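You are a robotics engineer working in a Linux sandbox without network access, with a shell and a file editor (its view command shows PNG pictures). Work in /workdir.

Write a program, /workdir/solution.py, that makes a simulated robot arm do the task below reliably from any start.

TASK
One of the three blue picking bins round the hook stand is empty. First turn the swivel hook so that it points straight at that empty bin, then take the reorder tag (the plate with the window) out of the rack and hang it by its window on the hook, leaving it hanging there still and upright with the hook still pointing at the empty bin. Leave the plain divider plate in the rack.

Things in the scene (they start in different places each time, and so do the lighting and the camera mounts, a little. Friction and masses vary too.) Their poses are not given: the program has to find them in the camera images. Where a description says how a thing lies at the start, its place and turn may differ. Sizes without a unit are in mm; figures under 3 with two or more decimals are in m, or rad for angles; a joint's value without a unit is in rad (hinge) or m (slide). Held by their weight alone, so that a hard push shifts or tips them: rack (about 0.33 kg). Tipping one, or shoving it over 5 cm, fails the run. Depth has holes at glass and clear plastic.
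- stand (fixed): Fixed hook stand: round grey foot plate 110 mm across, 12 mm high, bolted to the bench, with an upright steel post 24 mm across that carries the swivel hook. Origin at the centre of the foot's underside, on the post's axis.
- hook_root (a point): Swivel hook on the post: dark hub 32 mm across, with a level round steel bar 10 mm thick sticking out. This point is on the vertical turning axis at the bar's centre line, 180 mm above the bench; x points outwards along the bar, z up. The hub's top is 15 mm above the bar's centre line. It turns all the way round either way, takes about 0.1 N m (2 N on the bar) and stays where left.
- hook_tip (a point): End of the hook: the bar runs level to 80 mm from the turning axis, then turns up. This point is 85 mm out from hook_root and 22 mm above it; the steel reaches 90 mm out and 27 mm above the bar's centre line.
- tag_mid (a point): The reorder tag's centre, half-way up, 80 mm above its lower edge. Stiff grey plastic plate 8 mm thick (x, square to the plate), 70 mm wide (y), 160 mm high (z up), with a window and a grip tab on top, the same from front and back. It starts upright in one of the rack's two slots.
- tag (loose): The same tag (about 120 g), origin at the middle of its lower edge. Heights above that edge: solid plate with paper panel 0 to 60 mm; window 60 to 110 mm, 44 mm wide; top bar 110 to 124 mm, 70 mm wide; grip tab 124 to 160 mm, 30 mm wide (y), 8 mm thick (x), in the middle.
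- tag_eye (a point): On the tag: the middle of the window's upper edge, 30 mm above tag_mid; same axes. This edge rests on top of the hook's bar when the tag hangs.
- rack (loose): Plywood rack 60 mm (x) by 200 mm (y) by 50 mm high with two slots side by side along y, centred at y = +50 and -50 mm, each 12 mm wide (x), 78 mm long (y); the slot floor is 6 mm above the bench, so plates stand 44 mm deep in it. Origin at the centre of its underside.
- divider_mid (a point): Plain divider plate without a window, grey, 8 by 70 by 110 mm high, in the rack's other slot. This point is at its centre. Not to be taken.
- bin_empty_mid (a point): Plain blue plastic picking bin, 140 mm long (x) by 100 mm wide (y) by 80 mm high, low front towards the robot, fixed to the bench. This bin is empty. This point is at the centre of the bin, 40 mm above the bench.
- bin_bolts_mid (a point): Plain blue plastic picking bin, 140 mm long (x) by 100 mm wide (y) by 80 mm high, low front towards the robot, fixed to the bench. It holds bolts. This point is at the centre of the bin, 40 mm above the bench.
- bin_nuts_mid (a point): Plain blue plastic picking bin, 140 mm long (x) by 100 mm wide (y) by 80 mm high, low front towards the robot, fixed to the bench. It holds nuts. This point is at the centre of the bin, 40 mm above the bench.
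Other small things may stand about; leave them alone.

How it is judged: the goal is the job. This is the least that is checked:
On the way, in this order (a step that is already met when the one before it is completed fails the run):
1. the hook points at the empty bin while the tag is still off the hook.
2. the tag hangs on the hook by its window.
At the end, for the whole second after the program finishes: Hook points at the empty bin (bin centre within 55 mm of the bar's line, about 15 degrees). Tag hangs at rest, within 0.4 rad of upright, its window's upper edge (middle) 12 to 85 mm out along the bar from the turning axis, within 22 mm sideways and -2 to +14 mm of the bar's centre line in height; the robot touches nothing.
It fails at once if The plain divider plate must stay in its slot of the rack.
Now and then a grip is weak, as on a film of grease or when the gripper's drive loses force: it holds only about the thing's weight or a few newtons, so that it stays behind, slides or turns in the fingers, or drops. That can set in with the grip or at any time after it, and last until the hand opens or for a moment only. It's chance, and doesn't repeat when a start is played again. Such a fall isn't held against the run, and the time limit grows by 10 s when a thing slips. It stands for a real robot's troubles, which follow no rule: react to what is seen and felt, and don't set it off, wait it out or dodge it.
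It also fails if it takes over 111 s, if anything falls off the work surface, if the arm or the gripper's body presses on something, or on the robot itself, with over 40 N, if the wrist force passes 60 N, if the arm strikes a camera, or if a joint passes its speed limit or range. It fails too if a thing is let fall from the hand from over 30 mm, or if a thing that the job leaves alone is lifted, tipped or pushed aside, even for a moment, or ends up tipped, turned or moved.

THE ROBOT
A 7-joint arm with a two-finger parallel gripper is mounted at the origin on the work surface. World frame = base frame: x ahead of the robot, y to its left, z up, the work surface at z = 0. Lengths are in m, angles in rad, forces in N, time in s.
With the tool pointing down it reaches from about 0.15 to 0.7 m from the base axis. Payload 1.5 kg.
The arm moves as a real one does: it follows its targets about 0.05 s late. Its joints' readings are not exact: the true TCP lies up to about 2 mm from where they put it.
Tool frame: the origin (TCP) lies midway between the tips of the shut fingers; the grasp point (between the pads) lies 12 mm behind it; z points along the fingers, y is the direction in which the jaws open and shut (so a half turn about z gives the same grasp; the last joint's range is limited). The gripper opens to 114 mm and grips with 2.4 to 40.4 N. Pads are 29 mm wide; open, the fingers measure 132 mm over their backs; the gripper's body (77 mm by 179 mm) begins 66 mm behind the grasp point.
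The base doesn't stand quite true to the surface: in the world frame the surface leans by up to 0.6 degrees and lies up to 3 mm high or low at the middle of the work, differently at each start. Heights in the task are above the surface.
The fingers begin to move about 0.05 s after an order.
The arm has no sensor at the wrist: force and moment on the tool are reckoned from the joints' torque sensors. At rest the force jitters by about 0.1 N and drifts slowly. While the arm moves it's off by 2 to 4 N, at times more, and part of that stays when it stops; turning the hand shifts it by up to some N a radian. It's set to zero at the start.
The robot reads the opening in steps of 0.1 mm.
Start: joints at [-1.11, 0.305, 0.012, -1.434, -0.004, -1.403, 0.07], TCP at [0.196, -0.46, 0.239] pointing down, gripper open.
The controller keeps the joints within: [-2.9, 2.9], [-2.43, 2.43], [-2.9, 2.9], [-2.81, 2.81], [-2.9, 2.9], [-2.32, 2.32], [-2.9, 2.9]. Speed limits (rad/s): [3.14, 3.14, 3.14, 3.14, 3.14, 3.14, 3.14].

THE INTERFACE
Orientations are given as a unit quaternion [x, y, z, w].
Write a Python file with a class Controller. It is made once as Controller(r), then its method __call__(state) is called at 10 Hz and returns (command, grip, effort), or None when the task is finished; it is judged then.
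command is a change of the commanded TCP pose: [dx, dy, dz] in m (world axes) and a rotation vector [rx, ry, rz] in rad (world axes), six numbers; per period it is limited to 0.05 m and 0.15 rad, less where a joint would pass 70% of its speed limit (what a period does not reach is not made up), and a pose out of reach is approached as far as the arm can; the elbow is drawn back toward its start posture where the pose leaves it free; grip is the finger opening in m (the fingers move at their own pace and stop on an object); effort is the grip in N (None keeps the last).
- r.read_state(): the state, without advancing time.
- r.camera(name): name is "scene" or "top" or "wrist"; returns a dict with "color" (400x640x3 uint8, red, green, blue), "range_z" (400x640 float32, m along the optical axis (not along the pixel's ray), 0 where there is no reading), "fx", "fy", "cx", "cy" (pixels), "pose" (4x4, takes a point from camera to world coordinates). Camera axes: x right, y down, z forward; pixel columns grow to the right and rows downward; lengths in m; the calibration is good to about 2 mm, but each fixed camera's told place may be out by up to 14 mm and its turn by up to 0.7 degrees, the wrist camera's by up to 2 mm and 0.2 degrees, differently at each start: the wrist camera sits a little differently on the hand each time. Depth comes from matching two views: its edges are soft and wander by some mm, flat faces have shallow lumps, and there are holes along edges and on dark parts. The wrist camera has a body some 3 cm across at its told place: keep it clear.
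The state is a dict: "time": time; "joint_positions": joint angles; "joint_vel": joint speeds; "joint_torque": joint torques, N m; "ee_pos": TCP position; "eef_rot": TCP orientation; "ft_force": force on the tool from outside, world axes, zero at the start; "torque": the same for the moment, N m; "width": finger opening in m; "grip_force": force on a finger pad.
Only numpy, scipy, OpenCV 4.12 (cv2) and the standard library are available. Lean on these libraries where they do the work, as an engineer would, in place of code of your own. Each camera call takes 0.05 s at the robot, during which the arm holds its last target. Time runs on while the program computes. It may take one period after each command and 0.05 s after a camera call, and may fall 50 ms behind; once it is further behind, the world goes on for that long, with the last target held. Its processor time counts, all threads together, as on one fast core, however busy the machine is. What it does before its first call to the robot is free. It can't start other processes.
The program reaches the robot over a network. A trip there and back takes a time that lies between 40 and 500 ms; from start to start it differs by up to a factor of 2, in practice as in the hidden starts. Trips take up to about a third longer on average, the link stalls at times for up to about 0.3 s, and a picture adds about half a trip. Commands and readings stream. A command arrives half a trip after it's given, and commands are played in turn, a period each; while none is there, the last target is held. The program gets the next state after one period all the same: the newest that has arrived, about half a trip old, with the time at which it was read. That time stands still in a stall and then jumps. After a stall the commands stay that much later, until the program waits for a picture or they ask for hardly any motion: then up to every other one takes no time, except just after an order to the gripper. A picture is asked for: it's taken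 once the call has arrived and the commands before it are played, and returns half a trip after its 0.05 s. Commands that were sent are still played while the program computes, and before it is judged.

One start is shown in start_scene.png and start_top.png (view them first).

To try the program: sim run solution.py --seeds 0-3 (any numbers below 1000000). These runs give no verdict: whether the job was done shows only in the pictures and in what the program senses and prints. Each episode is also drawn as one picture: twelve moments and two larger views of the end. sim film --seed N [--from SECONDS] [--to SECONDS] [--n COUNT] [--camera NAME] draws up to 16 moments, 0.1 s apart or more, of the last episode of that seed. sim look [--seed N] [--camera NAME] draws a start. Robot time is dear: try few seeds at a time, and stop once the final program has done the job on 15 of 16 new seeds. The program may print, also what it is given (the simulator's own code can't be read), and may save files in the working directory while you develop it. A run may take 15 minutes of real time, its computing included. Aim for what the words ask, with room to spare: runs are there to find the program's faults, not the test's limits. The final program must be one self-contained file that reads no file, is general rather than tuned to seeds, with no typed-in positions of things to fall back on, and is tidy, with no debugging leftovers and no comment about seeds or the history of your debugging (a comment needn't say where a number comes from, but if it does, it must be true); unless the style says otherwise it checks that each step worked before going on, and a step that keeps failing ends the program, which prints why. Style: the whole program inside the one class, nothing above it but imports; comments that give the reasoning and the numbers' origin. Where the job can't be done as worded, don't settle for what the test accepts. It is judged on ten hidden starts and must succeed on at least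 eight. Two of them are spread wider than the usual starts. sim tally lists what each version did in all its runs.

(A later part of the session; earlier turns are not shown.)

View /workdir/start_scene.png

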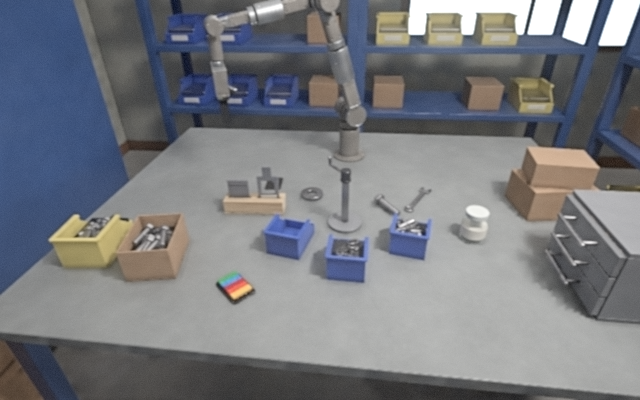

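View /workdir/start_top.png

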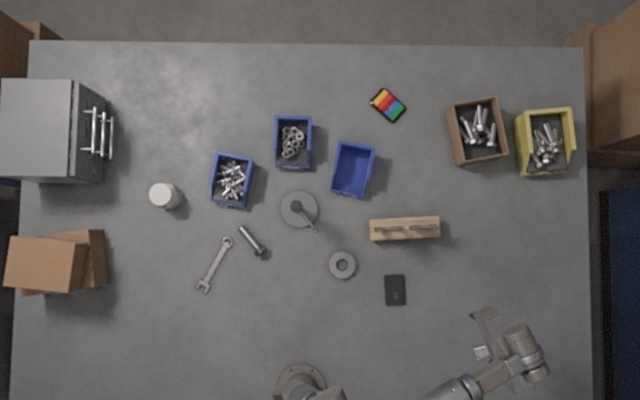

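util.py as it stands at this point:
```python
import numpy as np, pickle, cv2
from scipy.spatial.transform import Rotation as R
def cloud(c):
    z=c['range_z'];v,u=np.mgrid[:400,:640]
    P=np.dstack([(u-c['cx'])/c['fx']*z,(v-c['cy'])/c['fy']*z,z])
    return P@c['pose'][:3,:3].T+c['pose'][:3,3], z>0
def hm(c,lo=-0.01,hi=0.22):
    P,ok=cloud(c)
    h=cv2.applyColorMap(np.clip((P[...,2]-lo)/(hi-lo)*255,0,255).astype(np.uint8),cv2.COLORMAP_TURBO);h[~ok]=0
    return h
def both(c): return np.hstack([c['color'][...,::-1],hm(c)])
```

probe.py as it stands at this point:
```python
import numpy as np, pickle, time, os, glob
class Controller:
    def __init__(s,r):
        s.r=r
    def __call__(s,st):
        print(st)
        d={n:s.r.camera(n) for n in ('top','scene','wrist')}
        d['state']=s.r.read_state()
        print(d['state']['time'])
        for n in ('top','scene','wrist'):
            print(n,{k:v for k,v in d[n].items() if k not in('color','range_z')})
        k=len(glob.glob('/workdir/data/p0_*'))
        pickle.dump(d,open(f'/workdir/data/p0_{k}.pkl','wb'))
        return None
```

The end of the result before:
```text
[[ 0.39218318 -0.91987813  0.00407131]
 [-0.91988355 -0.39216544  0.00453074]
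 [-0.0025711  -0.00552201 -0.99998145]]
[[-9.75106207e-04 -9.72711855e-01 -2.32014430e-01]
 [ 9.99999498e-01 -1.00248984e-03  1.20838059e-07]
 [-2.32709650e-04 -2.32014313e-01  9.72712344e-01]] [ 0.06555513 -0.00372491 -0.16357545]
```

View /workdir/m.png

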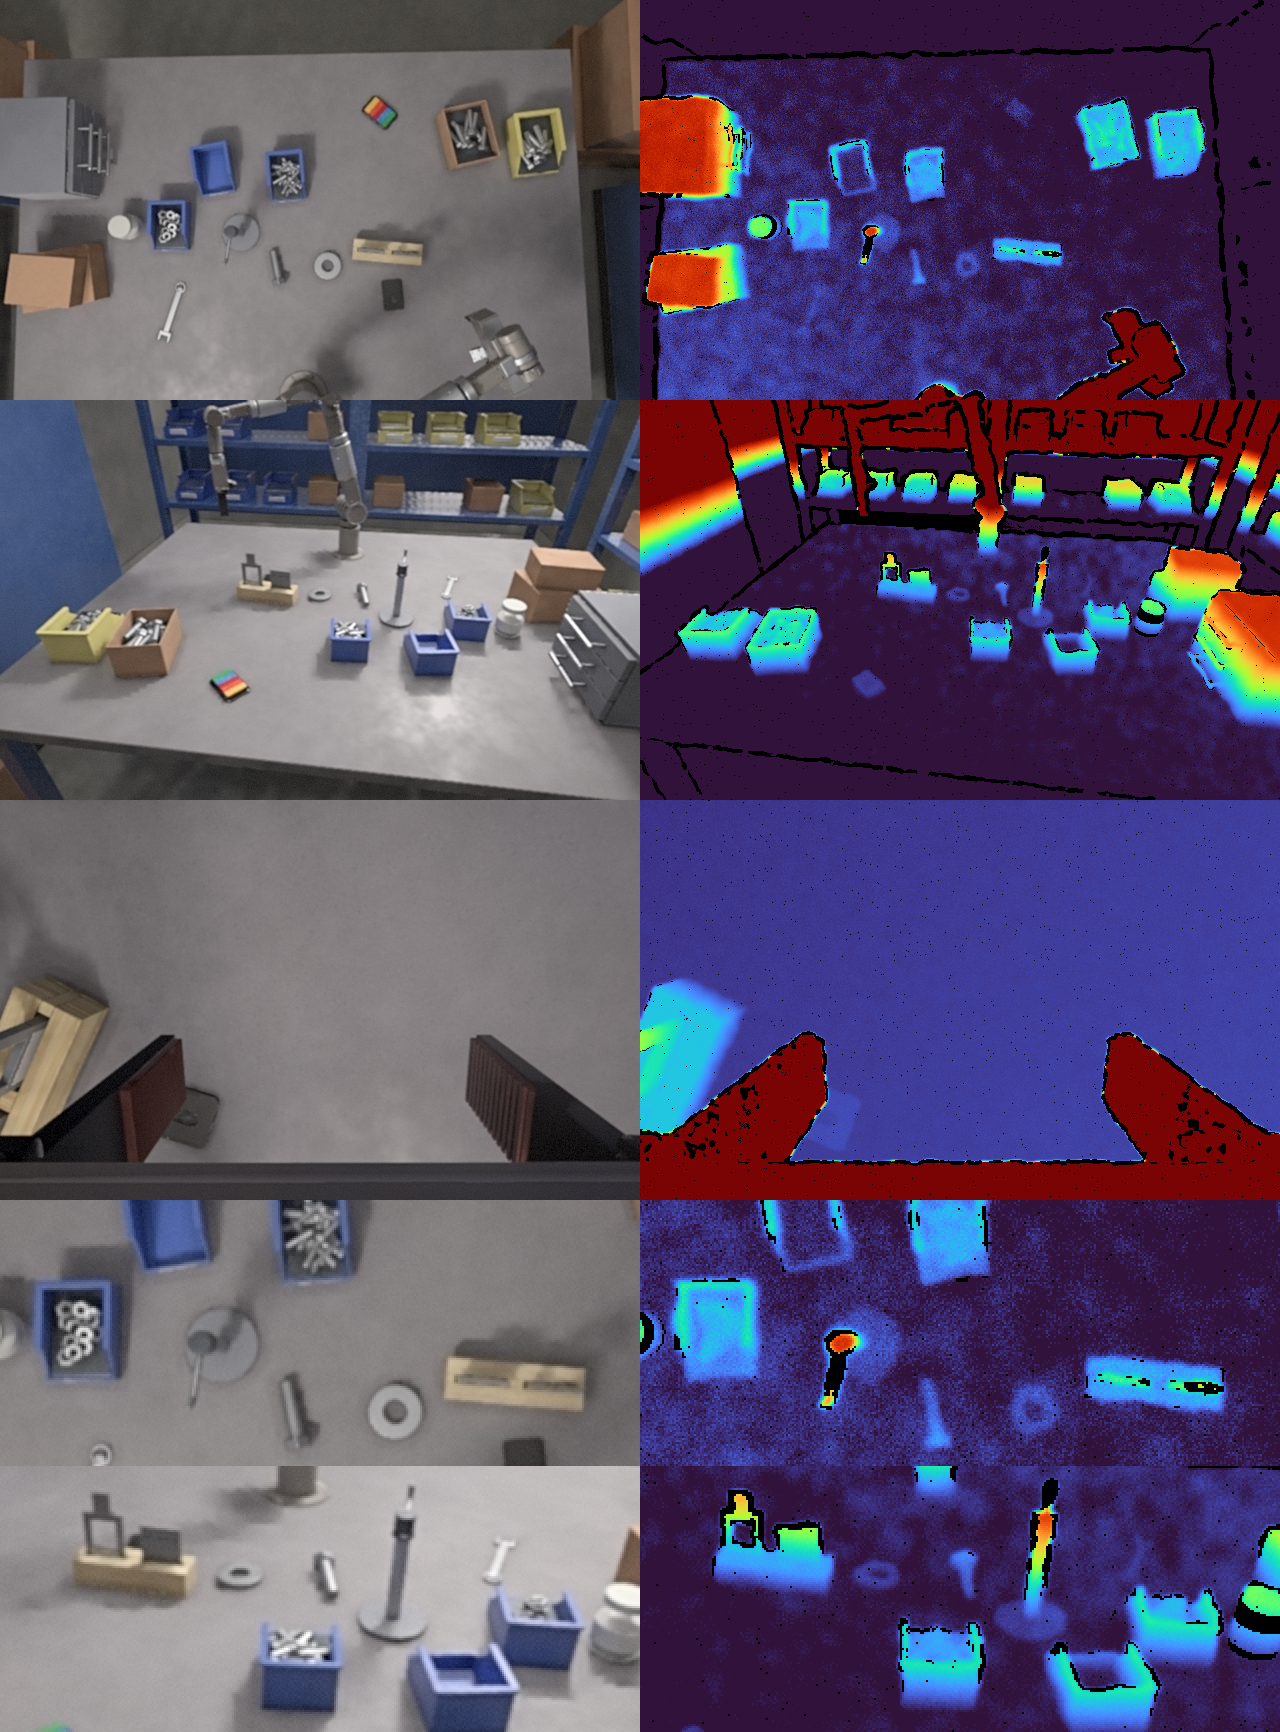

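```bash
cd /workdir; cat > coarse.py <<'E'
from util import *
for k in (0,1):
    d=pickle.load(open(f'data/p0_{k}.pkl','rb'))
    c=d['top'];P,ok=cloud(c)
    m=ok&(np.abs(P[...,2])<.05)&(P[...,0]>.15)&(P[...,0]<.9)&(np.abs(P[...,1])<.6)
    Q=P[m][::7];A=np.c_[Q[:,:2],np.ones(len(Q))];keep=np.ones(len(Q),bool)
    for t in (.02,.01,.006,.006):
        w=np.linalg.lstsq(A[keep],Q[keep,2],rcond=None)[0];keep=np.abs(A@w-Q[:,2])<t
    print(w,(A@w-Q[:,2])[keep].std())
    H=P[...,2]-P[...,:2]@w[:2]-w[2]
    hsv=cv2.cvtColor(c['color'],cv2.COLOR_RGB2HSV)
    n,l=cv2.connectedComponents((ok&(H>.025)).astype(np.uint8))
    for i in range(1,n):
        m=l==i
        if m.sum()<8: continue
        r=cv2.minAreaRect(P[m][:,:2].astype(np.float32))
        print(m.sum(),np.round(r[0],3),np.round(r[1],3),round(r[2]),np.percentile(H[m],[10,50,90]).round(3),np.median(hsv[m],0))
E
python3 coarse.py
```

```text
[-0.01233524  0.01006192 -0.00073841] 0.0030803211858094408
9707 [0.737 0.705] [0.325 0.251] 1 [0.086 0.197 0.203] [120.   8. 122.]
3027 [ 0.75  -0.487] [0.199 0.163] 11 [0.053 0.068 0.082] [12. 38. 98.]
3248 [ 0.721 -0.697] [0.205 0.178] 7 [0.046 0.064 0.089] [ 25.   63.5 117. ]
10 [0.744 0.282] [0.009 0.022] 18 [0.03  0.041 0.047] [118.  41.  87.]
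605 [0.679 0.287] [0.129 0.12 ] 9 [0.03  0.054 0.067] [113. 118. 143.]
1741 [0.64  0.068] [0.118 0.163] 90 [0.031 0.047 0.061] [114.  37. 110.]
1824 [0.498 0.417] [0.132 0.145] 89 [0.03  0.045 0.066] [114.  64. 108.]
420 [0.491 0.548] [0.094 0.062] 88 [0.059 0.09  0.096] [ 27.  12. 196.]
39 [0.483 0.51 ] [0.025 0.061] 75 [0.027 0.03  0.035] [126.   9. 130.]
177 [0.474 0.22 ] [0.055 0.052] 43 [0.03  0.139 0.195] [120.   9.  95.]
15 [0.456 0.244] [0.035 0.011] 13 [0.035 0.038 0.052] [160.   6. 127.]
1302 [ 0.403 -0.235] [0.206 0.067] 83 [0.034 0.047 0.071] [ 18.  59. 162.]
5327 [0.345 0.742] [0.182 0.288] 8 [0.07  0.184 0.192] [ 13.  91. 177.]
10 [0.399 0.23 ] [0.001 0.024] 78 [0.031 0.035 0.046] [170.   6. 133.]
46 [0.39 0.24] [0.021 0.048] 16 [0.032 0.107 0.147] [  0.   7. 136.]
101 [0.337 0.094] [0.05 0.03] 26 [0.026 0.031 0.04 ] [150.   4. 120.]
8 [ 0.237 -0.518] [0.02  0.002] 89 [0.037 0.044 0.052] [  0.   9. 116.]
4477 [ 0.139 -0.457] [0.4   0.216] 60 [0.37  0.574 0.597] [ 13.  15. 115.]
9 [ 0.191 -0.458] [0.025 0.002] 44 [0.029 0.044 0.049] [173.   9. 120.]
8 [ 0.072 -0.445] [0.041 0.017] 35 [0.03  0.051 0.132] [ 86.5   9.  120.5]
17 [ 0.079 -0.352] [0.117 0.013] 43 [0.041 0.141 0.327] [173.   9. 116.]
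495 [0.067 0.024] [0.139 0.127] 0 [0.039 0.279 0.392] [11. 19. 85.]
12 [ 0.017 -0.307] [0.057 0.02 ] 21 [0.029 0.069 0.158] [174.   10.  123.5]
48 [ 0.162 -0.064] [0.013 0.028] 5 [0.598 0.617 0.631] [11. 24. 75.]
[0.006213   0.0101453  0.00809175] 0.003071828189359578
8 [0.918 0.712] [0.022 0.009] 90 [0.028 0.034 0.041] [ 85.   5. 145.]
9649 [0.76 0.72] [0.319 0.315] 90 [0.09  0.196 0.202] [150.   3. 183.]
10 [ 0.88  -0.554] [0.009 0.023] 11 [0.027 0.033 0.041] [  8.5  18.  114. ]
2929 [ 0.774 -0.509] [0.19  0.166] 12 [0.053 0.068 0.081] [13. 47. 95.]
3174 [ 0.744 -0.712] [0.203 0.18 ] 5 [0.048 0.063 0.089] [ 20.  74. 103.]
1753 [0.735 0.15 ] [0.115 0.155] 85 [0.031 0.044 0.06 ] [120.  36.  96.]
1724 [ 0.639 -0.017] [0.154 0.118] 3 [0.031 0.045 0.059] [120.   45.5  79. ]
784 [0.632 0.339] [0.129 0.136] 79 [0.029 0.051 0.068] [115.  97. 143.]
18 [ 0.702 -0.593] [0.015 0.047] 55 [0.028 0.037 0.044] [13.  49.5 73. ]
437 [0.514 0.482] [0.063 0.096] 7 [0.074 0.09  0.095] [  4.   8. 211.]
10 [0.539 0.188] [0.006 0.023] 48 [0.031 0.037 0.053] [120.   3. 145.]
183 [0.526 0.158] [0.057 0.029] 26 [0.033 0.159 0.191] [120.  10.  81.]
36 [0.509 0.44 ] [0.015 0.048] 82 [0.026 0.03  0.037] [130.   5.  98.]
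1297 [ 0.475 -0.206] [0.208 0.068] 90 [0.034 0.048 0.066] [ 16.  63. 159.]
8 [0.484 0.183] [0.008 0.018] 89 [0.029 0.033 0.056] [120.    2.  138.5]
28 [0.479 0.158] [0.008 0.024] 89 [0.132 0.144 0.151] [170.   4. 174.]
13 [0.476 0.16 ] [0.003 0.024] 77 [0.025 0.036 0.052] [120.   2. 138.]
5303 [0.368 0.703] [0.182 0.253] 6 [0.076 0.184 0.192] [ 13.  85. 166.]
8 [0.465 0.076] [0.009 0.011] 19 [0.026 0.027 0.029] [170.    7.  128.5]
21 [0.445 0.168] [0.027 0.019] 85 [0.043 0.133 0.145] [170.   6. 137.]
10 [0.452 0.07 ] [0.013 0.008] 46 [0.025 0.026 0.029] [165.    6.5 135.5]
87 [0.404 0.06 ] [0.038 0.032] 34 [0.027 0.032 0.041] [165.   7.  94.]
4037 [ 0.192 -0.448] [0.211 0.386] 25 [0.391 0.582 0.602] [ 12.  15. 107.]
8 [ 0.169 -0.499] [0.019 0.011] 53 [0.028 0.036 0.062] [170.    7.  111.5]
14 [ 0.114 -0.508] [0.032 0.017] 4 [0.034 0.045 0.083] [170.   7. 112.]
11 [ 0.14  -0.629] [0.15  0.006] 65 [0.031 0.121 0.316] [170.   8.  98.]
275 [ 0.143 -0.476] [0.079 0.042] 59 [0.399 0.426 0.438] [150.   4. 172.]
324 [ 0.1   -0.021] [0.16  0.169] 8 [0.035 0.5   0.637] [ 10.   21.  106.5]
427 [0.102 0.017] [0.02  0.141] 38 [0.235 0.361 0.448] [ 11.  10. 100.]
```

```bash
cd /workdir; cat > probe.py <<'E'
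import numpy as np, pickle, glob, cv2
from scipy.spatial.transform import Rotation as R
class Controller:
    def __init__(s,r):
        s.r=r; s.plan=s.run(); s.log=[]; s.pics={}; s.grip=.114; s.eff=20
    def __call__(s,st):
        s.st=st
        c=next(s.plan,None)
        if c is None:
            k=len(glob.glob('/workdir/data/p1_*'))
            pickle.dump((s.log,s.pics),open(f'/workdir/data/p1_{k}.pkl','wb'));return None
        s.log.append((st,s.p.copy(),s.R.as_quat()))
        return c,s.grip,s.eff
    def down(s,yaw,tilt=0): return R.from_euler('z',yaw)*R.from_euler('y',tilt)*R.from_euler('x',np.pi)
    def move(s,p,Rr,v=.25,w=1.):
        p0,R0=s.p,s.R; p=np.array(p,float); rv=(Rr*R0.inv()).as_rotvec()
        n=int(np.ceil(max(np.linalg.norm(p-p0)/v,np.linalg.norm(rv)/w)*15))+2
        for i in range(1,n+1):
            t=i/n;t=t*t*(3-2*t)
            pn=p0+(p-p0)*t;Rn=R.from_rotvec(rv*t)*R0
            c=np.r_[pn-s.p,(Rn*s.R.inv()).as_rotvec()];s.p,s.R=pn,Rn
            yield c
    def hold(s,n):
        for i in range(n): yield np.zeros(6)
    def pic(s,n):
        yield from s.hold(2)
        s.pics[n]=s.r.camera('wrist');st=s.r.read_state();s.pics[n]['st']=st
        print(n,st['time'],(st['ee_pos']-s.p).round(4),(R.from_quat(st['eef_rot'])*s.R.inv()).as_rotvec().round(4),st['joint_positions'].round(2),st['ft_force'].round(1))
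    def run(s):
        s.p=s.st['ee_pos'].copy();s.R=R.from_quat(s.st['eef_rot'])
        c=s.r.camera('top');z=c['range_z'];v,u=np.mgrid[:400,:640]
        P=np.dstack([(u-c['cx'])/c['fx']*z,(v-c['cy'])/c['fy']*z,z])@c['pose'][:3,:3].T+c['pose'][:3,3];ok=z>0
        m=ok&(np.abs(P[...,2])<.05)&(P[...,0]>.15)&(P[...,0]<.9)&(np.abs(P[...,1])<.6)
        Q=P[m][::7];A=np.c_[Q[:,:2],np.ones(len(Q))];keep=np.ones(len(Q),bool)
        for t in (.02,.01,.006,.006):
            w=np.linalg.lstsq(A[keep],Q[keep,2],rcond=None)[0];keep=np.abs(A@w-Q[:,2])<t
        H=P[...,2]-P[...,:2]@w[:2]-w[2]
        n,l=cv2.connectedComponents((ok&(H>.025)).astype(np.uint8))
        for i in range(1,n):
            m=l==i
            if m.sum()<50: continue
            r=cv2.minAreaRect(P[m][:,:2].astype(np.float32))
            if .18<max(r[1])<.23 and .05<min(r[1])<.09:
                rack=np.array(r[0]); a=np.radians(r[2])+(np.pi/2 if r[1][0]>r[1][1] else 0); a=(a+np.pi/2)%np.pi-np.pi/2
            if max(r[1])<.14 and .17<np.percentile(H[m],90)<.22: hub=np.median(P[m&(H>.175)][:,:2],0)
        print(rack,a,hub)
        s.pics['top']=c
        nrm=np.array([np.cos(a),np.sin(a)])
        yield from s.move([*(rack+.04*nrm),.27],s.down(a)); yield from s.pic('rack1')
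        yield from s.move([*(rack+.0*nrm),.22],s.down(a)); yield from s.pic('rack2')
        yield from s.move([*(rack+.05*nrm),.2],s.down(a,.4)); yield from s.pic('rack3')
        yield from s.move([*(rack+.05*nrm),.3],s.down(a))
        yield from s.move([*hub,.3],s.down(0)); yield from s.pic('hub1')
        s.grip=0
        yield from s.move([hub[0]-.04,hub[1],.25],s.down(0)); yield from s.hold(6); yield from s.pic('hub2')
        yield from s.move([hub[0],hub[1]-.03,.26],s.down(1.5)); yield from s.pic('hub3')
        yield from s.move([.45,0,.35],s.down(.5,-.7)); yield from s.pic('k1')
        yield from s.move([.4,-.1,.35],s.down(-1.3,.6)); yield from s.pic('k2')
        s.pics['scene']=s.r.camera('scene')
E
time sim run probe.py --seeds 3
```

```text
seed 3: ran (23.47 s)
  peaks (forces smoothed over 0.04 s; joint_speed as a share of its limit): {'wrist_N': 2.68, 'joint_speed': 0.35}
  printed:
    [ 0.48819971 -0.30163229] 0.23672808969152093 [0.49573759 0.04308478]
    rack1 3.4 [-0.004  -0.0051  0.0021] [-0.0056 -0.0046 -0.0072] [-0.63  0.51  0.3  -1.04 -0.15 -1.6  -0.6 ] [-2.  -1.1 -2.4]
    rack2 4.5667 [-0.0028 -0.0039  0.0016] [-0.0025 -0.006  -0.0052] [-0.64  0.45  0.21 -1.26 -0.09 -1.43 -0.67] [-1.6 -0.8 -1.8]
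    rack3 6.05 [-0.0024 -0.003   0.003 ] [-0.0063 -0.0089 -0.0021] [-0.4   0.83  0.18 -0.75 -0.34 -1.91 -0.55] [-1.1  1.  -1.6]
    hub1 9.8167 [-0.0032 -0.0035  0.0026] [-0.0053 -0.0065 -0.0051] [ 0.05  0.26  0.13 -1.32 -0.04 -1.56  0.19] [-0.6 -0.6 -1.2]
    hub2 11.6417 [-0.0034 -0.0032  0.0018] [-0.0052 -0.0046 -0.0037] [ 0.12  0.19  0.06 -1.55 -0.02 -1.4   0.18] [-1.5 -0.4 -2.6]
    hub3 14.8167 [-0.0025 -0.0036  0.0021] [ 0.0047 -0.0056 -0.0031] [-0.01  0.26  0.13 -1.42 -0.03 -1.45 -1.38] [-3.2 -1.4 -2.7]
    k1 17.675 [-0.0028 -0.0032  0.0021] [ 0.0014 -0.0052 -0.0068] [-0.12 -0.19 -0.11 -1.81  0.5  -1.02 -0.89] [-1.  -0.7 -2. ]
    k2 21.65 [-0.0017 -0.0039  0.0016] [-0.0061  0.0043 -0.0011] [-0.49  0.36 -0.01 -1.16  0.46 -2.02  0.92] [ 0.3 -1.2 -1.6]
seed 3 drawn, picture: /workdir/pics/film_3_3.png
1 run

real	0m47.148s
user	0m0.051s
sys	0m0.017s
```

```bash
cd /workdir; python3 -c "
from util import *
log,p=pickle.load(open('data/p1_0.pkl','rb'))
cv2.imwrite('m.png',np.vstack([both(p[n]) for n in ('rack1','rack2','rack3')]))
cv2.imwrite('m2.png',np.vstack([both(p[n]) for n in ('hub1','hub2','hub3')]))
np.set_printoptions(suppress=True,precision=4,linewidth=200)
for st,c,q in log[:45]: print(round(st['time'],3),c,st['ee_pos'],st['ft_force'].round(1))
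for st,c,q in log[75:100]: print(round(st['time'],3),c,st['ee_pos'],st['width'],st['grip_force'])
"
```

View /workdir/m.png

View /workdir/m2.png

View /workdir/pics/film_3_3.png

```text
0.0 [ 0.2001 -0.4561  0.2366] [ 0.1986 -0.4569  0.2365] [0. 0. 0.]
0.375 [ 0.2045 -0.4539  0.2371] [ 0.1987 -0.4568  0.2365] [-0.6 -0.  -0.6]
0.483 [ 0.2116 -0.4504  0.2378] [ 0.1987 -0.4568  0.2365] [-0.3 -0.4 -0.5]
0.558 [ 0.2211 -0.4456  0.2388] [ 0.1986 -0.4568  0.2365] [-0.5 -1.5 -0.2]
0.667 [ 0.2327 -0.4398  0.24  ] [ 0.1985 -0.4568  0.2367] [-0.4 -1.1 -1.3]
0.758 [ 0.2462 -0.433   0.2414] [ 0.1991 -0.4566  0.2373] [-1.  -1.3 -2.8]
0.858 [ 0.2614 -0.4254  0.2429] [ 0.2029 -0.4547  0.2384] [-1.8 -1.2 -2.6]
0.975 [ 0.2779 -0.4171  0.2446] [ 0.2162 -0.449   0.2397] [-0.5 -0.7 -2. ]
1.083 [ 0.2956 -0.4082  0.2464] [ 0.2298 -0.4421  0.241 ] [-2.4 -1.1 -1.6]
1.175 [ 0.3142 -0.3989  0.2483] [ 0.2424 -0.4361  0.2426] [-1.5 -1.8 -2.3]
1.275 [ 0.3334 -0.3893  0.2502] [ 0.2569 -0.4291  0.2443] [-1.4 -0.3 -2.2]
1.367 [ 0.353  -0.3795  0.2522] [ 0.2714 -0.4219  0.2461] [-0.7 -0.4 -1.3]
1.483 [ 0.3727 -0.3696  0.2542] [ 0.2914 -0.4119  0.2496] [ 0.5 -0.7 -2.8]
1.575 [ 0.3922 -0.3598  0.2562] [ 0.3081 -0.4032  0.2529] [-1.9 -0.2 -1.8]
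1.675 [ 0.4114 -0.3502  0.2582] [ 0.3271 -0.3934  0.2553] [-1.6 -0.7 -1. ]
1.775 [ 0.43   -0.3409  0.2601] [ 0.3465 -0.3835  0.2574] [-1.5 -2.3 -2.2]
1.875 [ 0.4477 -0.332   0.2619] [ 0.3661 -0.3736  0.2595] [-0.3  0.6 -2.5]
1.975 [ 0.4642 -0.3237  0.2636] [ 0.3857 -0.3637  0.2615] [-0.9 -1.3 -1.9]
2.067 [ 0.4794 -0.3162  0.2651] [ 0.4034 -0.3548  0.2634] [-0.8 -1.9 -1.8]
2.167 [ 0.4929 -0.3094  0.2665] [ 0.4222 -0.3454  0.2653] [-2.8 -1.4 -1.5]
2.242 [ 0.5045 -0.3035  0.2677] [ 0.4358 -0.3385  0.2667] [-1.6 -0.5 -1.2]
2.342 [ 0.514  -0.2988  0.2687] [ 0.453  -0.3299  0.2685] [-0.6 -0.7 -2. ]
2.458 [ 0.5211 -0.2952  0.2694] [ 0.4716 -0.3206  0.2704] [-0.7 -0.3 -1.7]
2.567 [ 0.5255 -0.293   0.2698] [ 0.4868 -0.3129  0.272 ] [-2.5 -1.3 -1. ]
2.667 [ 0.5271 -0.2923  0.27  ] [ 0.4989 -0.3068  0.2731] [-1.9 -0.5 -3.2]
2.775 [ 0.5271 -0.2923  0.27  ] [ 0.5097 -0.3018  0.273 ] [-0.  -0.8 -1. ]
2.875 [ 0.5271 -0.2923  0.27  ] [ 0.5172 -0.2984  0.2727] [-1.7 -2.  -0.7]
2.958 [ 0.5242 -0.2929  0.2663] [ 0.5219 -0.2958  0.2725] [-0.2 -0.1 -2.7]
3.517 [ 0.517  -0.2947  0.257 ] [ 0.5232 -0.2971  0.2721] [-1.1 -1.1 -2. ]
3.608 [ 0.5076 -0.2969  0.245 ] [ 0.5235 -0.2967  0.2721] [-1.7 -0.2 -2.1]
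3.708 [ 0.4983 -0.2992  0.233 ] [ 0.5241 -0.2961  0.2718] [-2.9 -0.5 -1.3]
3.817 [ 0.4911 -0.3009  0.2237] [ 0.5243 -0.2953  0.2659] [-0.9 -0.5  0.2]
3.908 [ 0.4882 -0.3016  0.22  ] [ 0.5189 -0.2944  0.2573] [-0.4  1.  -1. ]
4.0 [ 0.4882 -0.3016  0.22  ] [ 0.5104 -0.2968  0.2464] [ 0.8 -0.8 -1.6]
4.108 [ 0.4882 -0.3016  0.22  ] [ 0.5001 -0.2993  0.2335] [-0.3 -1.2 -1.5]
4.192 [ 0.4903 -0.3011  0.2191] [ 0.4927 -0.3008  0.2254] [-1.4 -1.  -1.3]
4.717 [ 0.4958 -0.2998  0.2169] [ 0.4876 -0.3024  0.2222] [-1.8  0.6 -1.3]
4.825 [ 0.5036 -0.2979  0.2137] [ 0.4874 -0.3032  0.2222] [-2.4  0.8 -0.5]
4.925 [ 0.5125 -0.2958  0.21  ] [ 0.487  -0.3034  0.2222] [-0.6 -0.6 -2.2]
5.025 [ 0.5214 -0.2936  0.2063] [ 0.4832 -0.305   0.223 ] [-1.5 -0.  -1.6]
5.075 [ 0.5292 -0.2917  0.2031] [ 0.4858 -0.3077  0.2225] [-0.5 -2.4 -1.2]
5.208 [ 0.5347 -0.2904  0.2009] [ 0.496  -0.301   0.2196] [-2.7 -0.2 -1.8]
5.317 [ 0.5368 -0.2899  0.2   ] [ 0.507  -0.3001  0.2152] [-1.2 -1.7 -0.5]
5.417 [ 0.5368 -0.2899  0.2   ] [ 0.5168 -0.2975  0.2112] [-1.1 -1.2 -1.9]
5.525 [ 0.5368 -0.2899  0.2   ] [ 0.527  -0.2933  0.207 ] [-0.6 -0.2 -1.2]
9.058 [0.4957 0.0431 0.3   ] [0.4971 0.009  0.3029] 0.114036 0.0
9.133 [0.4957 0.0431 0.3   ] [0.4958 0.0187 0.3029] 0.114036 0.0
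9.283 [0.4957 0.0431 0.3   ] [0.494  0.033  0.3028] 0.114036 0.0
9.375 [0.4928 0.0431 0.2963] [0.4935 0.0383 0.3026] 0.114036 0.0
9.883 [0.4854 0.0431 0.287 ] [0.4926 0.0396 0.3026] 0.114036 0.0
9.992 [0.4757 0.0431 0.275 ] [0.4926 0.0396 0.3026] 0.114036 0.0
10.092 [0.4661 0.0431 0.263 ] [0.4927 0.0398 0.3023] 0.113526 0.0
10.183 [0.4587 0.0431 0.2537] [0.4909 0.0398 0.2964] 0.106182 0.0
10.283 [0.4557 0.0431 0.25  ] [0.4825 0.0388 0.2874] 0.095268 0.0
10.408 [0.4557 0.0431 0.25  ] [0.4719 0.0379 0.274 ] 0.081192 0.0
10.508 [0.4557 0.0431 0.25  ] [0.4621 0.0382 0.2626] 0.06997199999999999 0.0
10.583 [0.4557 0.0431 0.25  ] [0.4564 0.0385 0.2557] 0.061506 0.0
10.683 [0.4557 0.0431 0.25  ] [0.4536 0.0397 0.2513] 0.050184 0.0
10.808 [0.4557 0.0431 0.25  ] [0.4538 0.0408 0.2514] 0.036005999999999996 0.0
10.892 [0.4557 0.0431 0.25  ] [0.4542 0.0404 0.2516] 0.026622 0.0
11.008 [0.4557 0.0431 0.25  ] [0.4538 0.0402 0.2517] 0.013464 0.0
11.083 [0.4557 0.0431 0.25  ] [0.4537 0.0402 0.2518] 0.004998 0.0
11.183 [0.4559 0.0429 0.25  ] [0.4533 0.04   0.2518] 0.000612 0.0
11.775 [0.4565 0.0425 0.2502] [0.4524 0.0399 0.252 ] 0.000408 0.0
11.875 [0.4573 0.0419 0.2504] [0.4527 0.0399 0.2522] 0.000408 0.0
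11.967 [0.4585 0.041  0.2507] [0.4529 0.0399 0.2525] 0.000408 0.0
12.075 [0.4599 0.04   0.251 ] [0.4532 0.0398 0.253 ] 0.000408 0.0
12.175 [0.4615 0.0387 0.2515] [0.4538 0.0395 0.2531] 0.000408 0.0
12.217 [0.4634 0.0373 0.2519] [0.4542 0.0396 0.2531] 0.000408 0.0
12.358 [0.4654 0.0358 0.2524] [0.4556 0.0385 0.2534] 0.000408 0.0
```

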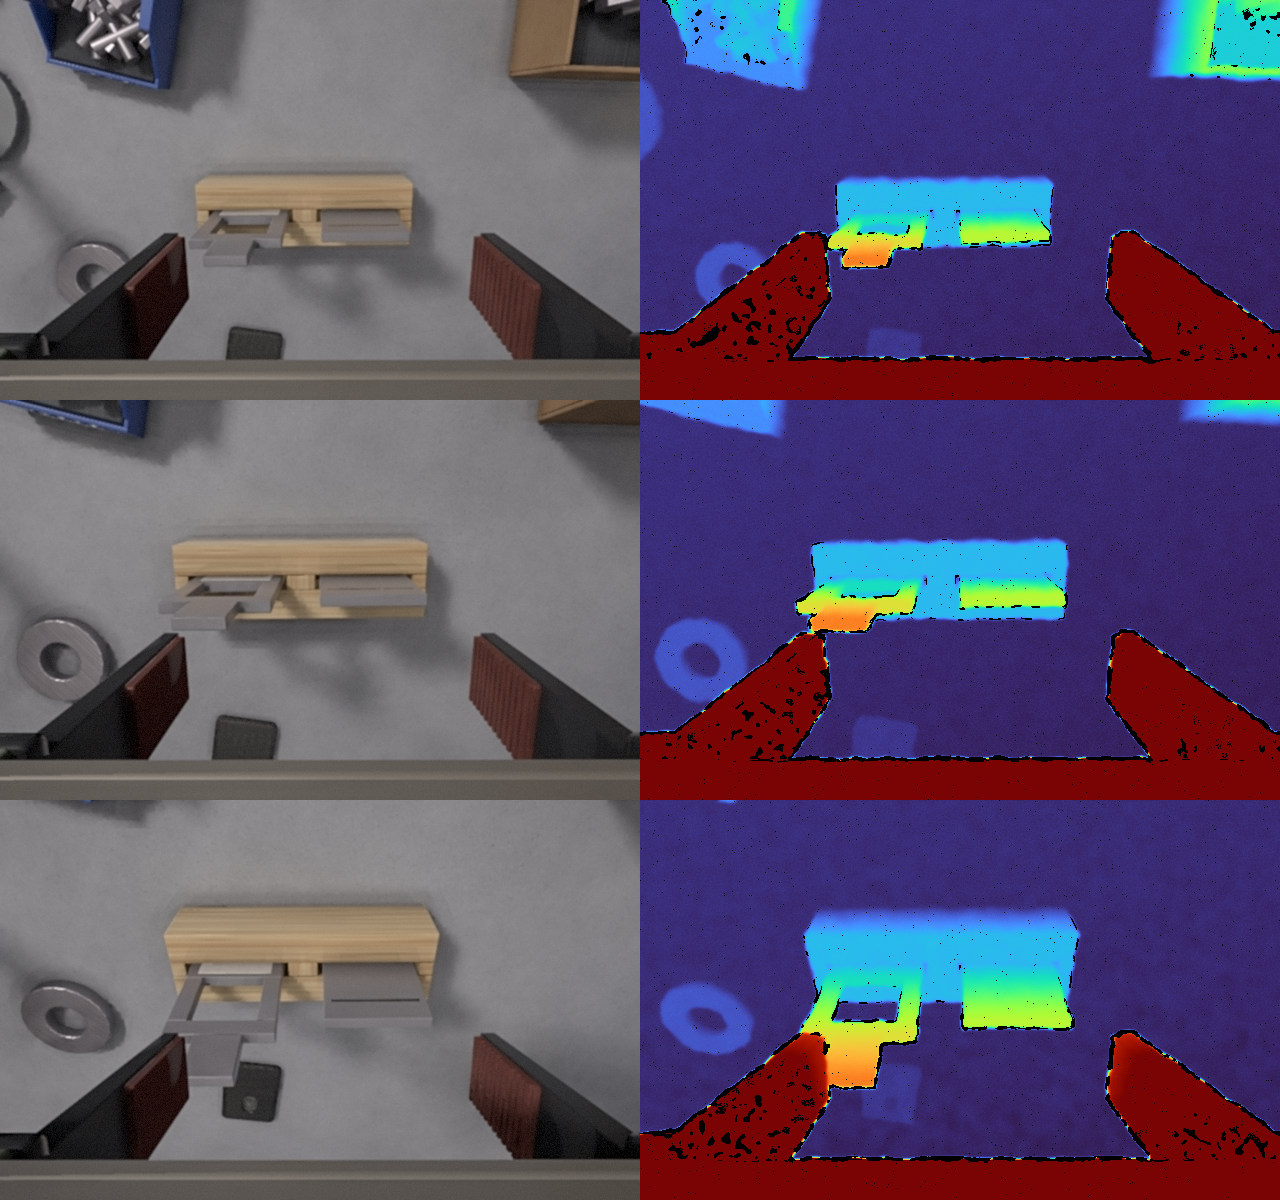

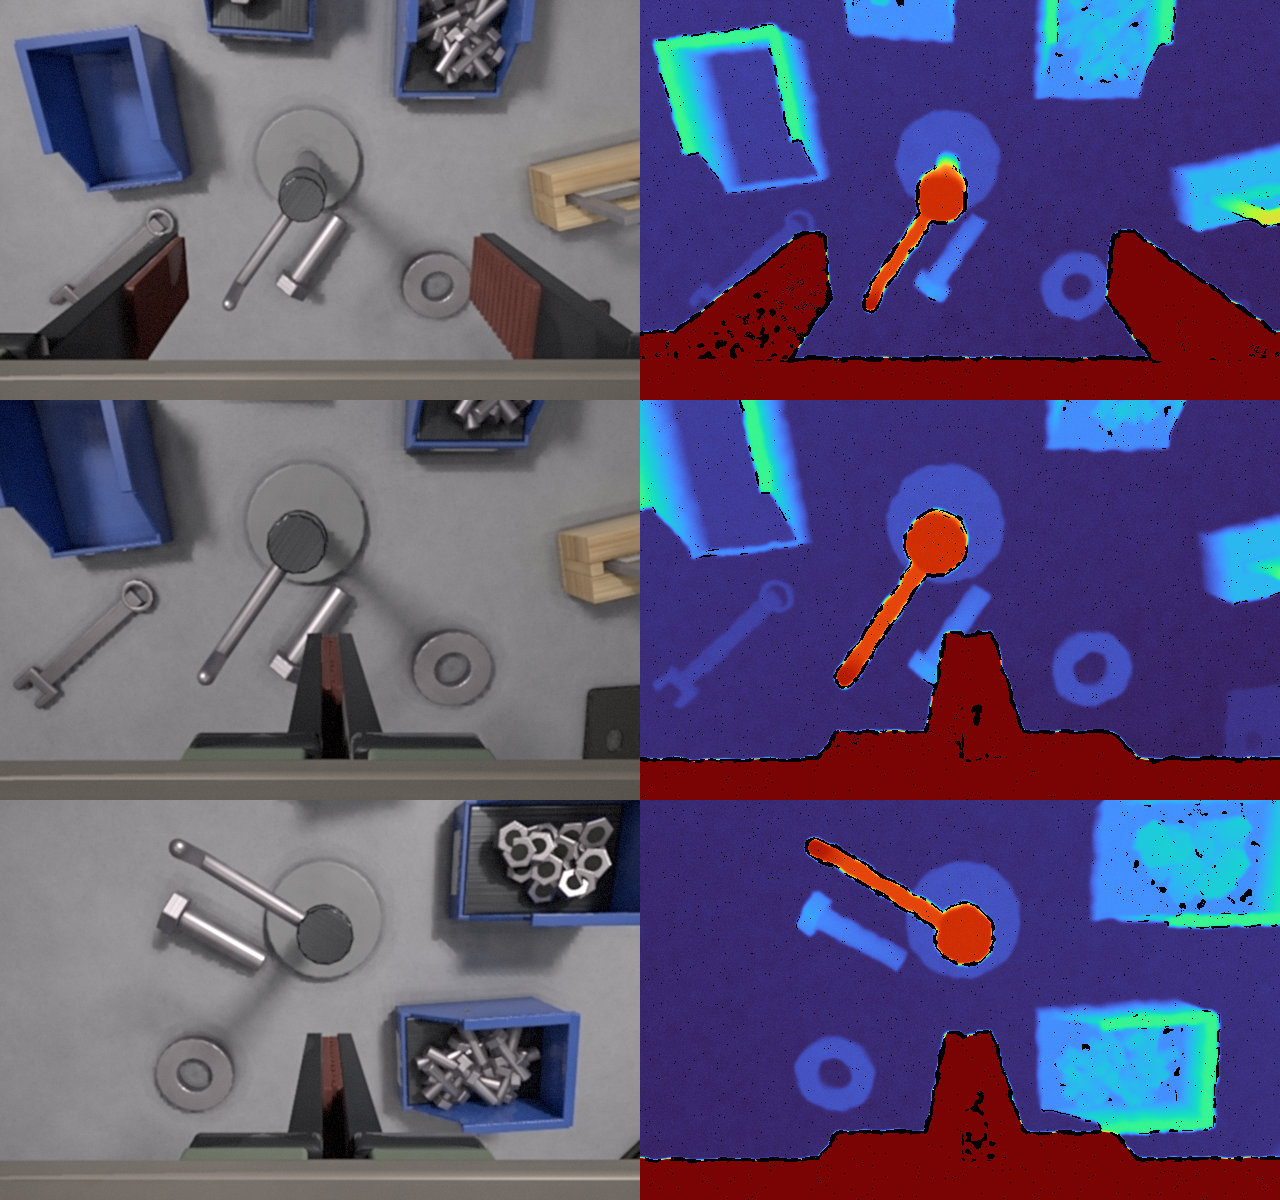

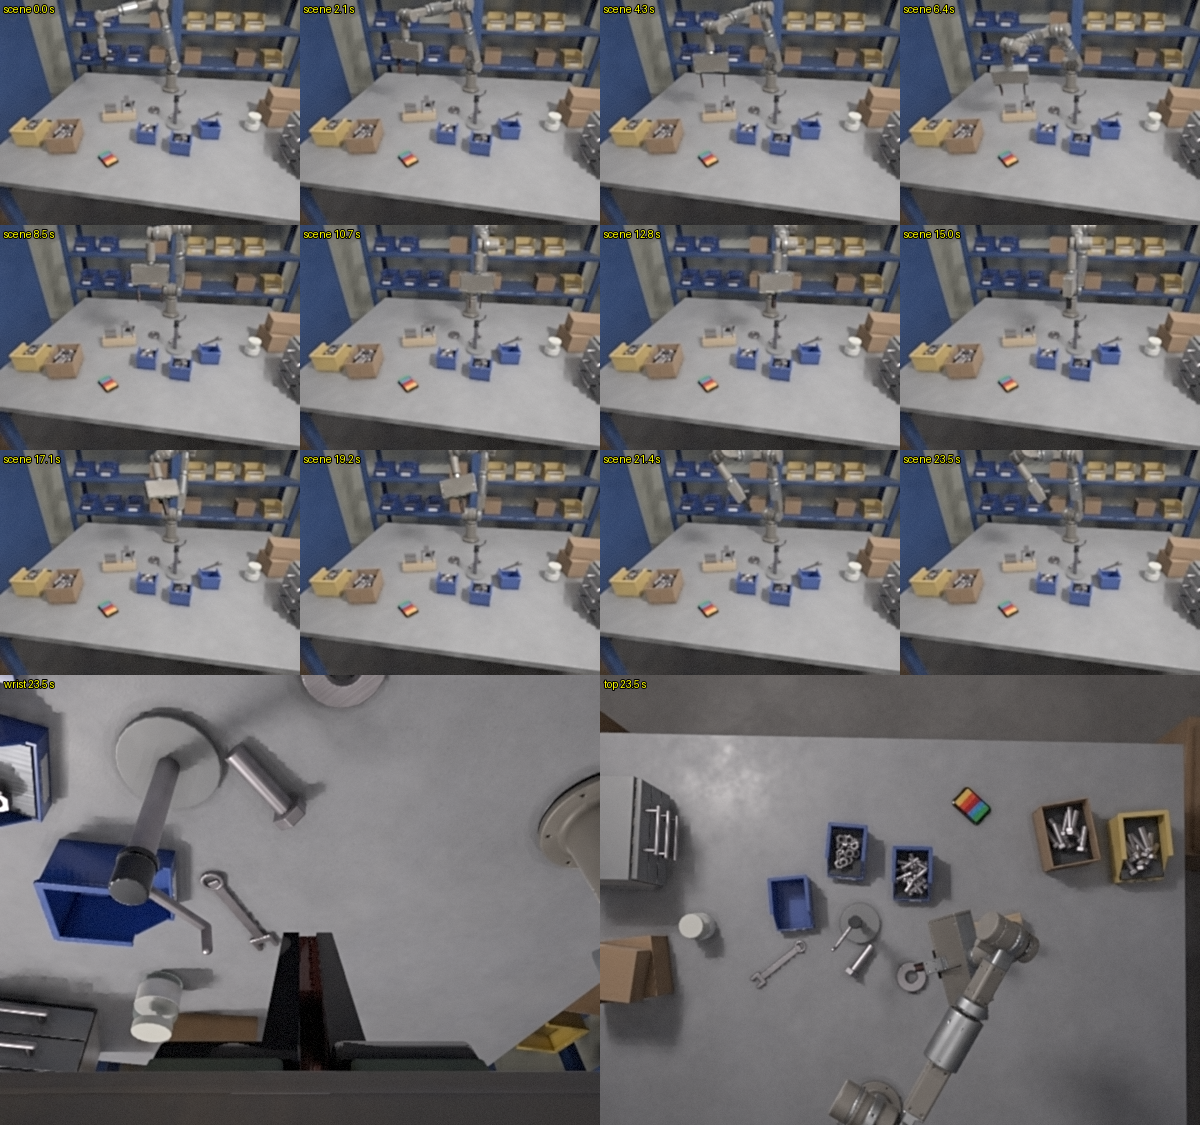

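```bash
cd /workdir; cat > kin.py <<'E'
from util import *
from scipy.optimize import least_squares
np.set_printoptions(suppress=True,precision=4,linewidth=200)
log,p=pickle.load(open('data/p1_0.pkl','rb'))
q=np.array([l[0]['joint_positions'] for l in log]);X=np.array([l[0]['ee_pos'] for l in log]);O=R.from_quat([l[0]['eef_rot'] for l in log])
import itertools
best=[]
for sg in itertools.product([1,-1],repeat=6):
    sg=(1,)+sg
    r=R.identity(len(q))
    for i in range(7): r=r*R.from_euler('zy'[i%2],sg[i]*q[:,i])
    d=r.inv()*O; best.append(((d*d.mean().inv()).magnitude().max(),sg,d.mean().as_rotvec()))
best.sort(key=lambda b:b[0]);print(best[:3])
sg=best[0][1];Rs=[np.tile(np.eye(3),(len(q),1,1))];r=R.identity(len(q))
for i in range(7): r=r*R.from_euler('zy'[i%2],sg[i]*q[:,i]);Rs.append(r.as_matrix())
for cols in ([(0,2),(2,2),(4,2),(6,2)],[(0,2),(1,0),(1,1),(2,2),(2,0),(3,0),(3,1),(4,2),(4,0),(5,0),(5,1),(6,2),(6,0)]):
    A=np.stack([Rs[i][:,:,j].ravel() for i,j in cols],1);w=np.linalg.lstsq(A,X.ravel(),rcond=None)[0];print(cols,w,np.abs(A@w-X.ravel()).max())
for n in ('hub1','hub2'):
    c=p[n];P,ok=cloud(c);st=c['st'];Rt=R.from_quat(st['eef_rot']).as_matrix()
    T=(P[ok]-st['ee_pos'])@Rt
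    print(n,Rt.T@(c['pose'][:3,3]-st['ee_pos']))
    for z in np.arange(-.1,.01,.008):
        m=(T[:,2]>z)&(T[:,2]<z+.008)
        if m.sum()>5: print(round(z,3),m.sum(),np.percentile(T[m,0],[1,50,99]),np.percentile(np.abs(T[m,1]),[1,50,99]))
E
python3 kin.py
```

```text
[(np.float64(4.929992874999496e-16), (1, 1, 1, -1, 1, -1, 1), array([-0.    ,  0.    ,  3.1416])), (np.float64(0.3796355170649552), (1, -1, 1, 1, -1, -1, -1), array([-3.0349, -0.0036,  0.0472])), (np.float64(0.4404180003111934), (1, -1, -1, 1, -1, -1, -1), array([-3.1007, -0.2588,  0.1041]))]
[(0, 2), (2, 2), (4, 2), (6, 2)] [0.142  0.4581 0.3725 0.2819] 0.03338754848218939
[(0, 2), (1, 0), (1, 1), (2, 2), (2, 0), (3, 0), (3, 1), (4, 2), (4, 0), (5, 0), (5, 1), (6, 2), (6, 0)] [ 0.202  -0.      0.0577  0.4384 -0.      0.     -0.0562  0.3718 -0.     -0.     -0.0347  0.3193 -0.    ] 8.049116928532385e-16
hub1 [ 0.0657 -0.0043 -0.1635]
-0.1 3875 [0.0185 0.0222 0.0231] [0.0006 0.0283 0.0594]
-0.092 1670 [0.0135 0.0181 0.02  ] [0.0038 0.0609 0.0681]
-0.084 1568 [0.0086 0.0141 0.0185] [0.0032 0.0596 0.0699]
-0.076 2386 [0.004  0.0132 0.0154] [0.0223 0.0608 0.0694]
-0.068 2693 [-0.0012  0.0108  0.0153] [0.021  0.0606 0.0724]
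-0.06 2601 [-0.006   0.0085  0.0155] [0.0297 0.0606 0.0762]
-0.052 3852 [-0.0099  0.0052  0.0152] [0.0545 0.0582 0.0707]
-0.044 2360 [-0.0123  0.0066  0.0154] [0.0546 0.0581 0.0746]
-0.036 2005 [-0.0147  0.0057  0.0154] [0.0546 0.058  0.0801]
-0.028 1763 [-0.0165  0.0057  0.0154] [0.0546 0.058  0.0764]
-0.02 1440 [-0.0194  0.0061  0.0154] [0.0544 0.058  0.0873]
-0.012 1112 [-0.024   0.0052  0.0152] [0.0544 0.0582 0.0735]
-0.004 257 [-0.0408  0.0056  0.0146] [0.0297 0.0597 0.0958]
0.004 129 [-0.045   0.0014  0.012 ] [0.0072 0.0624 0.1021]
hub2 [ 0.0657 -0.0038 -0.1636]
-0.1 5005 [0.0189 0.022  0.023 ] [0.0007 0.0208 0.0568]
-0.092 5359 [0.0151 0.0194 0.0202] [0.0022 0.0156 0.0502]
-0.084 771 [0.0084 0.0165 0.0191] [0.0018 0.0113 0.0631]
-0.076 1123 [0.0041 0.0149 0.0158] [0.0018 0.0066 0.0607]
-0.068 1025 [-0.0015  0.0148  0.0157] [0.0015 0.0062 0.0685]
-0.06 990 [-0.0061  0.0146  0.0155] [0.0012 0.0055 0.0726]
-0.052 1841 [-0.0083  0.0103  0.0153] [0.     0.0021 0.026 ]
-0.044 612 [-0.0059  0.0144  0.0152] [0.0001 0.005  0.0331]
-0.036 524 [-0.0126  0.0142  0.0151] [0.0001 0.0046 0.036 ]
-0.028 497 [-0.0162  0.0143  0.0154] [0.0001 0.0046 0.0362]
-0.02 378 [-0.0194  0.0146  0.0155] [0.0001 0.0049 0.0318]
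-0.012 280 [-0.0287  0.0144  0.0154] [0.0001 0.0047 0.0547]
-0.004 83 [-0.0413  0.013   0.0146] [0.0003 0.0062 0.115 ]
0.004 41 [-0.046   0.0105  0.0122] [0.0002 0.0088 0.1013]
```

```bash
cd /workdir; cat > fit0.py <<'E'
from util import *
from scipy.optimize import least_squares
import time
np.set_printoptions(suppress=True,precision=4,linewidth=200)
log,p=pickle.load(open('data/p1_0.pkl','rb'))
def box(*d):
    d=np.stack(d,-1);return np.linalg.norm(np.maximum(d,0),axis=-1)+np.minimum(d.max(-1),0)
def outline(y,z):
    y=abs(y)
    return np.maximum(np.minimum(box(y-.035,abs(z-.062)-.062),box(y-.015,abs(z-.1)-.06)),-box(y-.022,abs(z-.085)-.025))
def pts(c):
    P,ok=cloud(c);z=c['range_z'];k=np.ones((3,3),np.uint8)
    ok&=cv2.dilate(z,k)-cv2.erode(np.where(ok,z,9).astype(np.float32),k)<.01
    T=(P-c['st']['ee_pos'])@R.from_quat(c['st']['eef_rot']).as_matrix()
    return P[ok&(T[...,2]>.008)]
ims=[]
for n in ('rack1','rack2','rack3'):
    c=p[n];P=pts(c);P=P[np.linalg.norm(P[:,:2]-[.488,-.3],axis=1)<.13]
    print('table',np.median(P[P[:,2]<.02,2]))
    top=P[P[:,2]>.15];R0=R.from_euler('z',.237);p0=np.r_[np.median(top[:,:2],0),.006]
    L=R0.inv().apply(P-p0);Q=P[(abs(L[:,1])<.045)&(abs(L[:,0])<.02)&(P[:,2]>.06)]
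    Q=Q[::max(1,len(Q)//1200)]
    for two in (0,1):
      def res(x):
        L=(R0*R.from_rotvec(x[3:])).inv().apply(Q-p0-x[:3])
        return box((abs(L[:,0]) if two else L[:,0])-.004,outline(L[:,1],L[:,2]))
      t=time.time();o=least_squares(res,np.zeros(6),loss='soft_l1',f_scale=.001,x_scale=[1,1,1,10,10,10],max_nfev=30);x=o.x
      Rr=R0*R.from_rotvec(x[3:]);print(n,len(Q),p0+x[:3]+Rr.apply([0,0,.14]),Rr.as_euler('ZYX'),np.percentile(abs(o.fun),[50,90]),time.time()-t)
    L=Rr.inv().apply(P-p0-x[:3]);L=L[(abs(L[:,1])<.045)&(abs(L[:,0])<.03)]
    im=np.zeros((520,450,3),np.uint8)
    for l in L:
        if 0<l[2]<.17: im[int(515-l[2]*3000),int(140+l[1]*3000)]=255;im[int(515-l[2]*3000),int(355+l[0]*3000)]=255
    cv2.rectangle(im,(35,515-372),(245,515),(0,0,255));cv2.rectangle(im,(95,35),(185,143),(0,0,255));cv2.rectangle(im,(74,185),(206,335),(0,0,255));cv2.rectangle(im,(343,35),(367,515),(0,0,255))
    ims.append(im)
ims2=[]
for n in ('hub1','hub2','hub3'):
    c=p[n];P=pts(c);P=P[np.linalg.norm(P[:,:2]-[.496,.043],axis=1)<.12];print('table',np.median(P[P[:,2]<.007,2]))
    Q=P[P[:,2]>.165];Q=Q[::max(1,len(Q)//1200)]
    def res(x):
        L=R.from_euler('z',-x[3]).apply(Q-x[:3])
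        hub=box(np.hypot(L[:,0],L[:,1])-.016,L[:,2]-.015)
        def seg(a,b):
            a=np.array(a);b=np.array(b)-a;t=np.clip((L-a)@b/(b@b),0,1);return np.linalg.norm(L-a-t[:,None]*b,axis=1)-.005
        return np.minimum(hub,np.minimum(seg([0,0,0],[.08,0,0]),seg([.08,0,0],[.085,0,.022])))
    o=least_squares(res,[.496,.043,.18,2.55],loss='soft_l1',f_scale=.001,x_scale=[1,1,1,10]);x=o.x;print(n,x,np.percentile(abs(o.fun),[50,90]))
    L=R.from_euler('z',-x[3]).apply(P[P[:,2]>.15]-x[:3]);im=np.zeros((320,450,3),np.uint8)
    for l in L:
        if abs(l[1])<.022 and -.02<l[0]<.1: im[int(80+l[1]*3500),int(80+l[0]*3500)]=255;im[min(319,int(270-l[2]*3500)),int(80+l[0]*3500)]=255
    cv2.circle(im,(80,80),56,(0,0,255));cv2.rectangle(im,(80,62),(395,98),(0,0,255));cv2.rectangle(im,(80,252),(360,288),(0,0,255));cv2.line(im,(24,218),(136,218),(0,0,255))
    ims2.append(im)
cv2.imwrite('m.png',np.vstack([np.hstack(ims),np.hstack(ims2)]))
E
python3 fit0.py
```

View /workdir/m.png

```text
table -0.0022927894619898803
rack1 2387 [ 0.4701 -0.2371  0.1433] [ 0.2394 -0.0019 -0.0007] [0.0004 0.0011] 0.10836100578308105
rack1 2387 [ 0.4701 -0.2372  0.1434] [ 0.2394 -0.0026 -0.001 ] [0.0004 0.001 ] 0.07827615737915039
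table -0.0026204521461860586
rack2 1623 [ 0.4703 -0.2381  0.143 ] [ 0.2418 -0.0098 -0.0026] [0.0004 0.001 ] 0.05555391311645508
rack2 1623 [ 0.4703 -0.2381  0.1431] [ 0.2417 -0.0109 -0.0021] [0.0004 0.001 ] 0.05728650093078613
table -0.001831471253178063
rack3 1447 [ 0.4707 -0.2375  0.1433] [ 0.2403 -0.0081 -0.0017] [0.0004 0.001 ] 0.07354617118835449
rack3 1447 [ 0.4707 -0.2376  0.1434] [ 0.2402 -0.0081 -0.0009] [0.0004 0.001 ] 0.07520699501037598
table -0.001377464633671166
hub1 [0.4951 0.0568 0.1778 2.5226] [0.0005 0.0012]
table -0.001767278173948783
hub2 [0.4956 0.0566 0.1774 2.5203] [0.0004 0.0011]
table -0.0015244089701246522
hub3 [0.4939 0.0557 0.1775 2.5101] [0.0005 0.0011]
```

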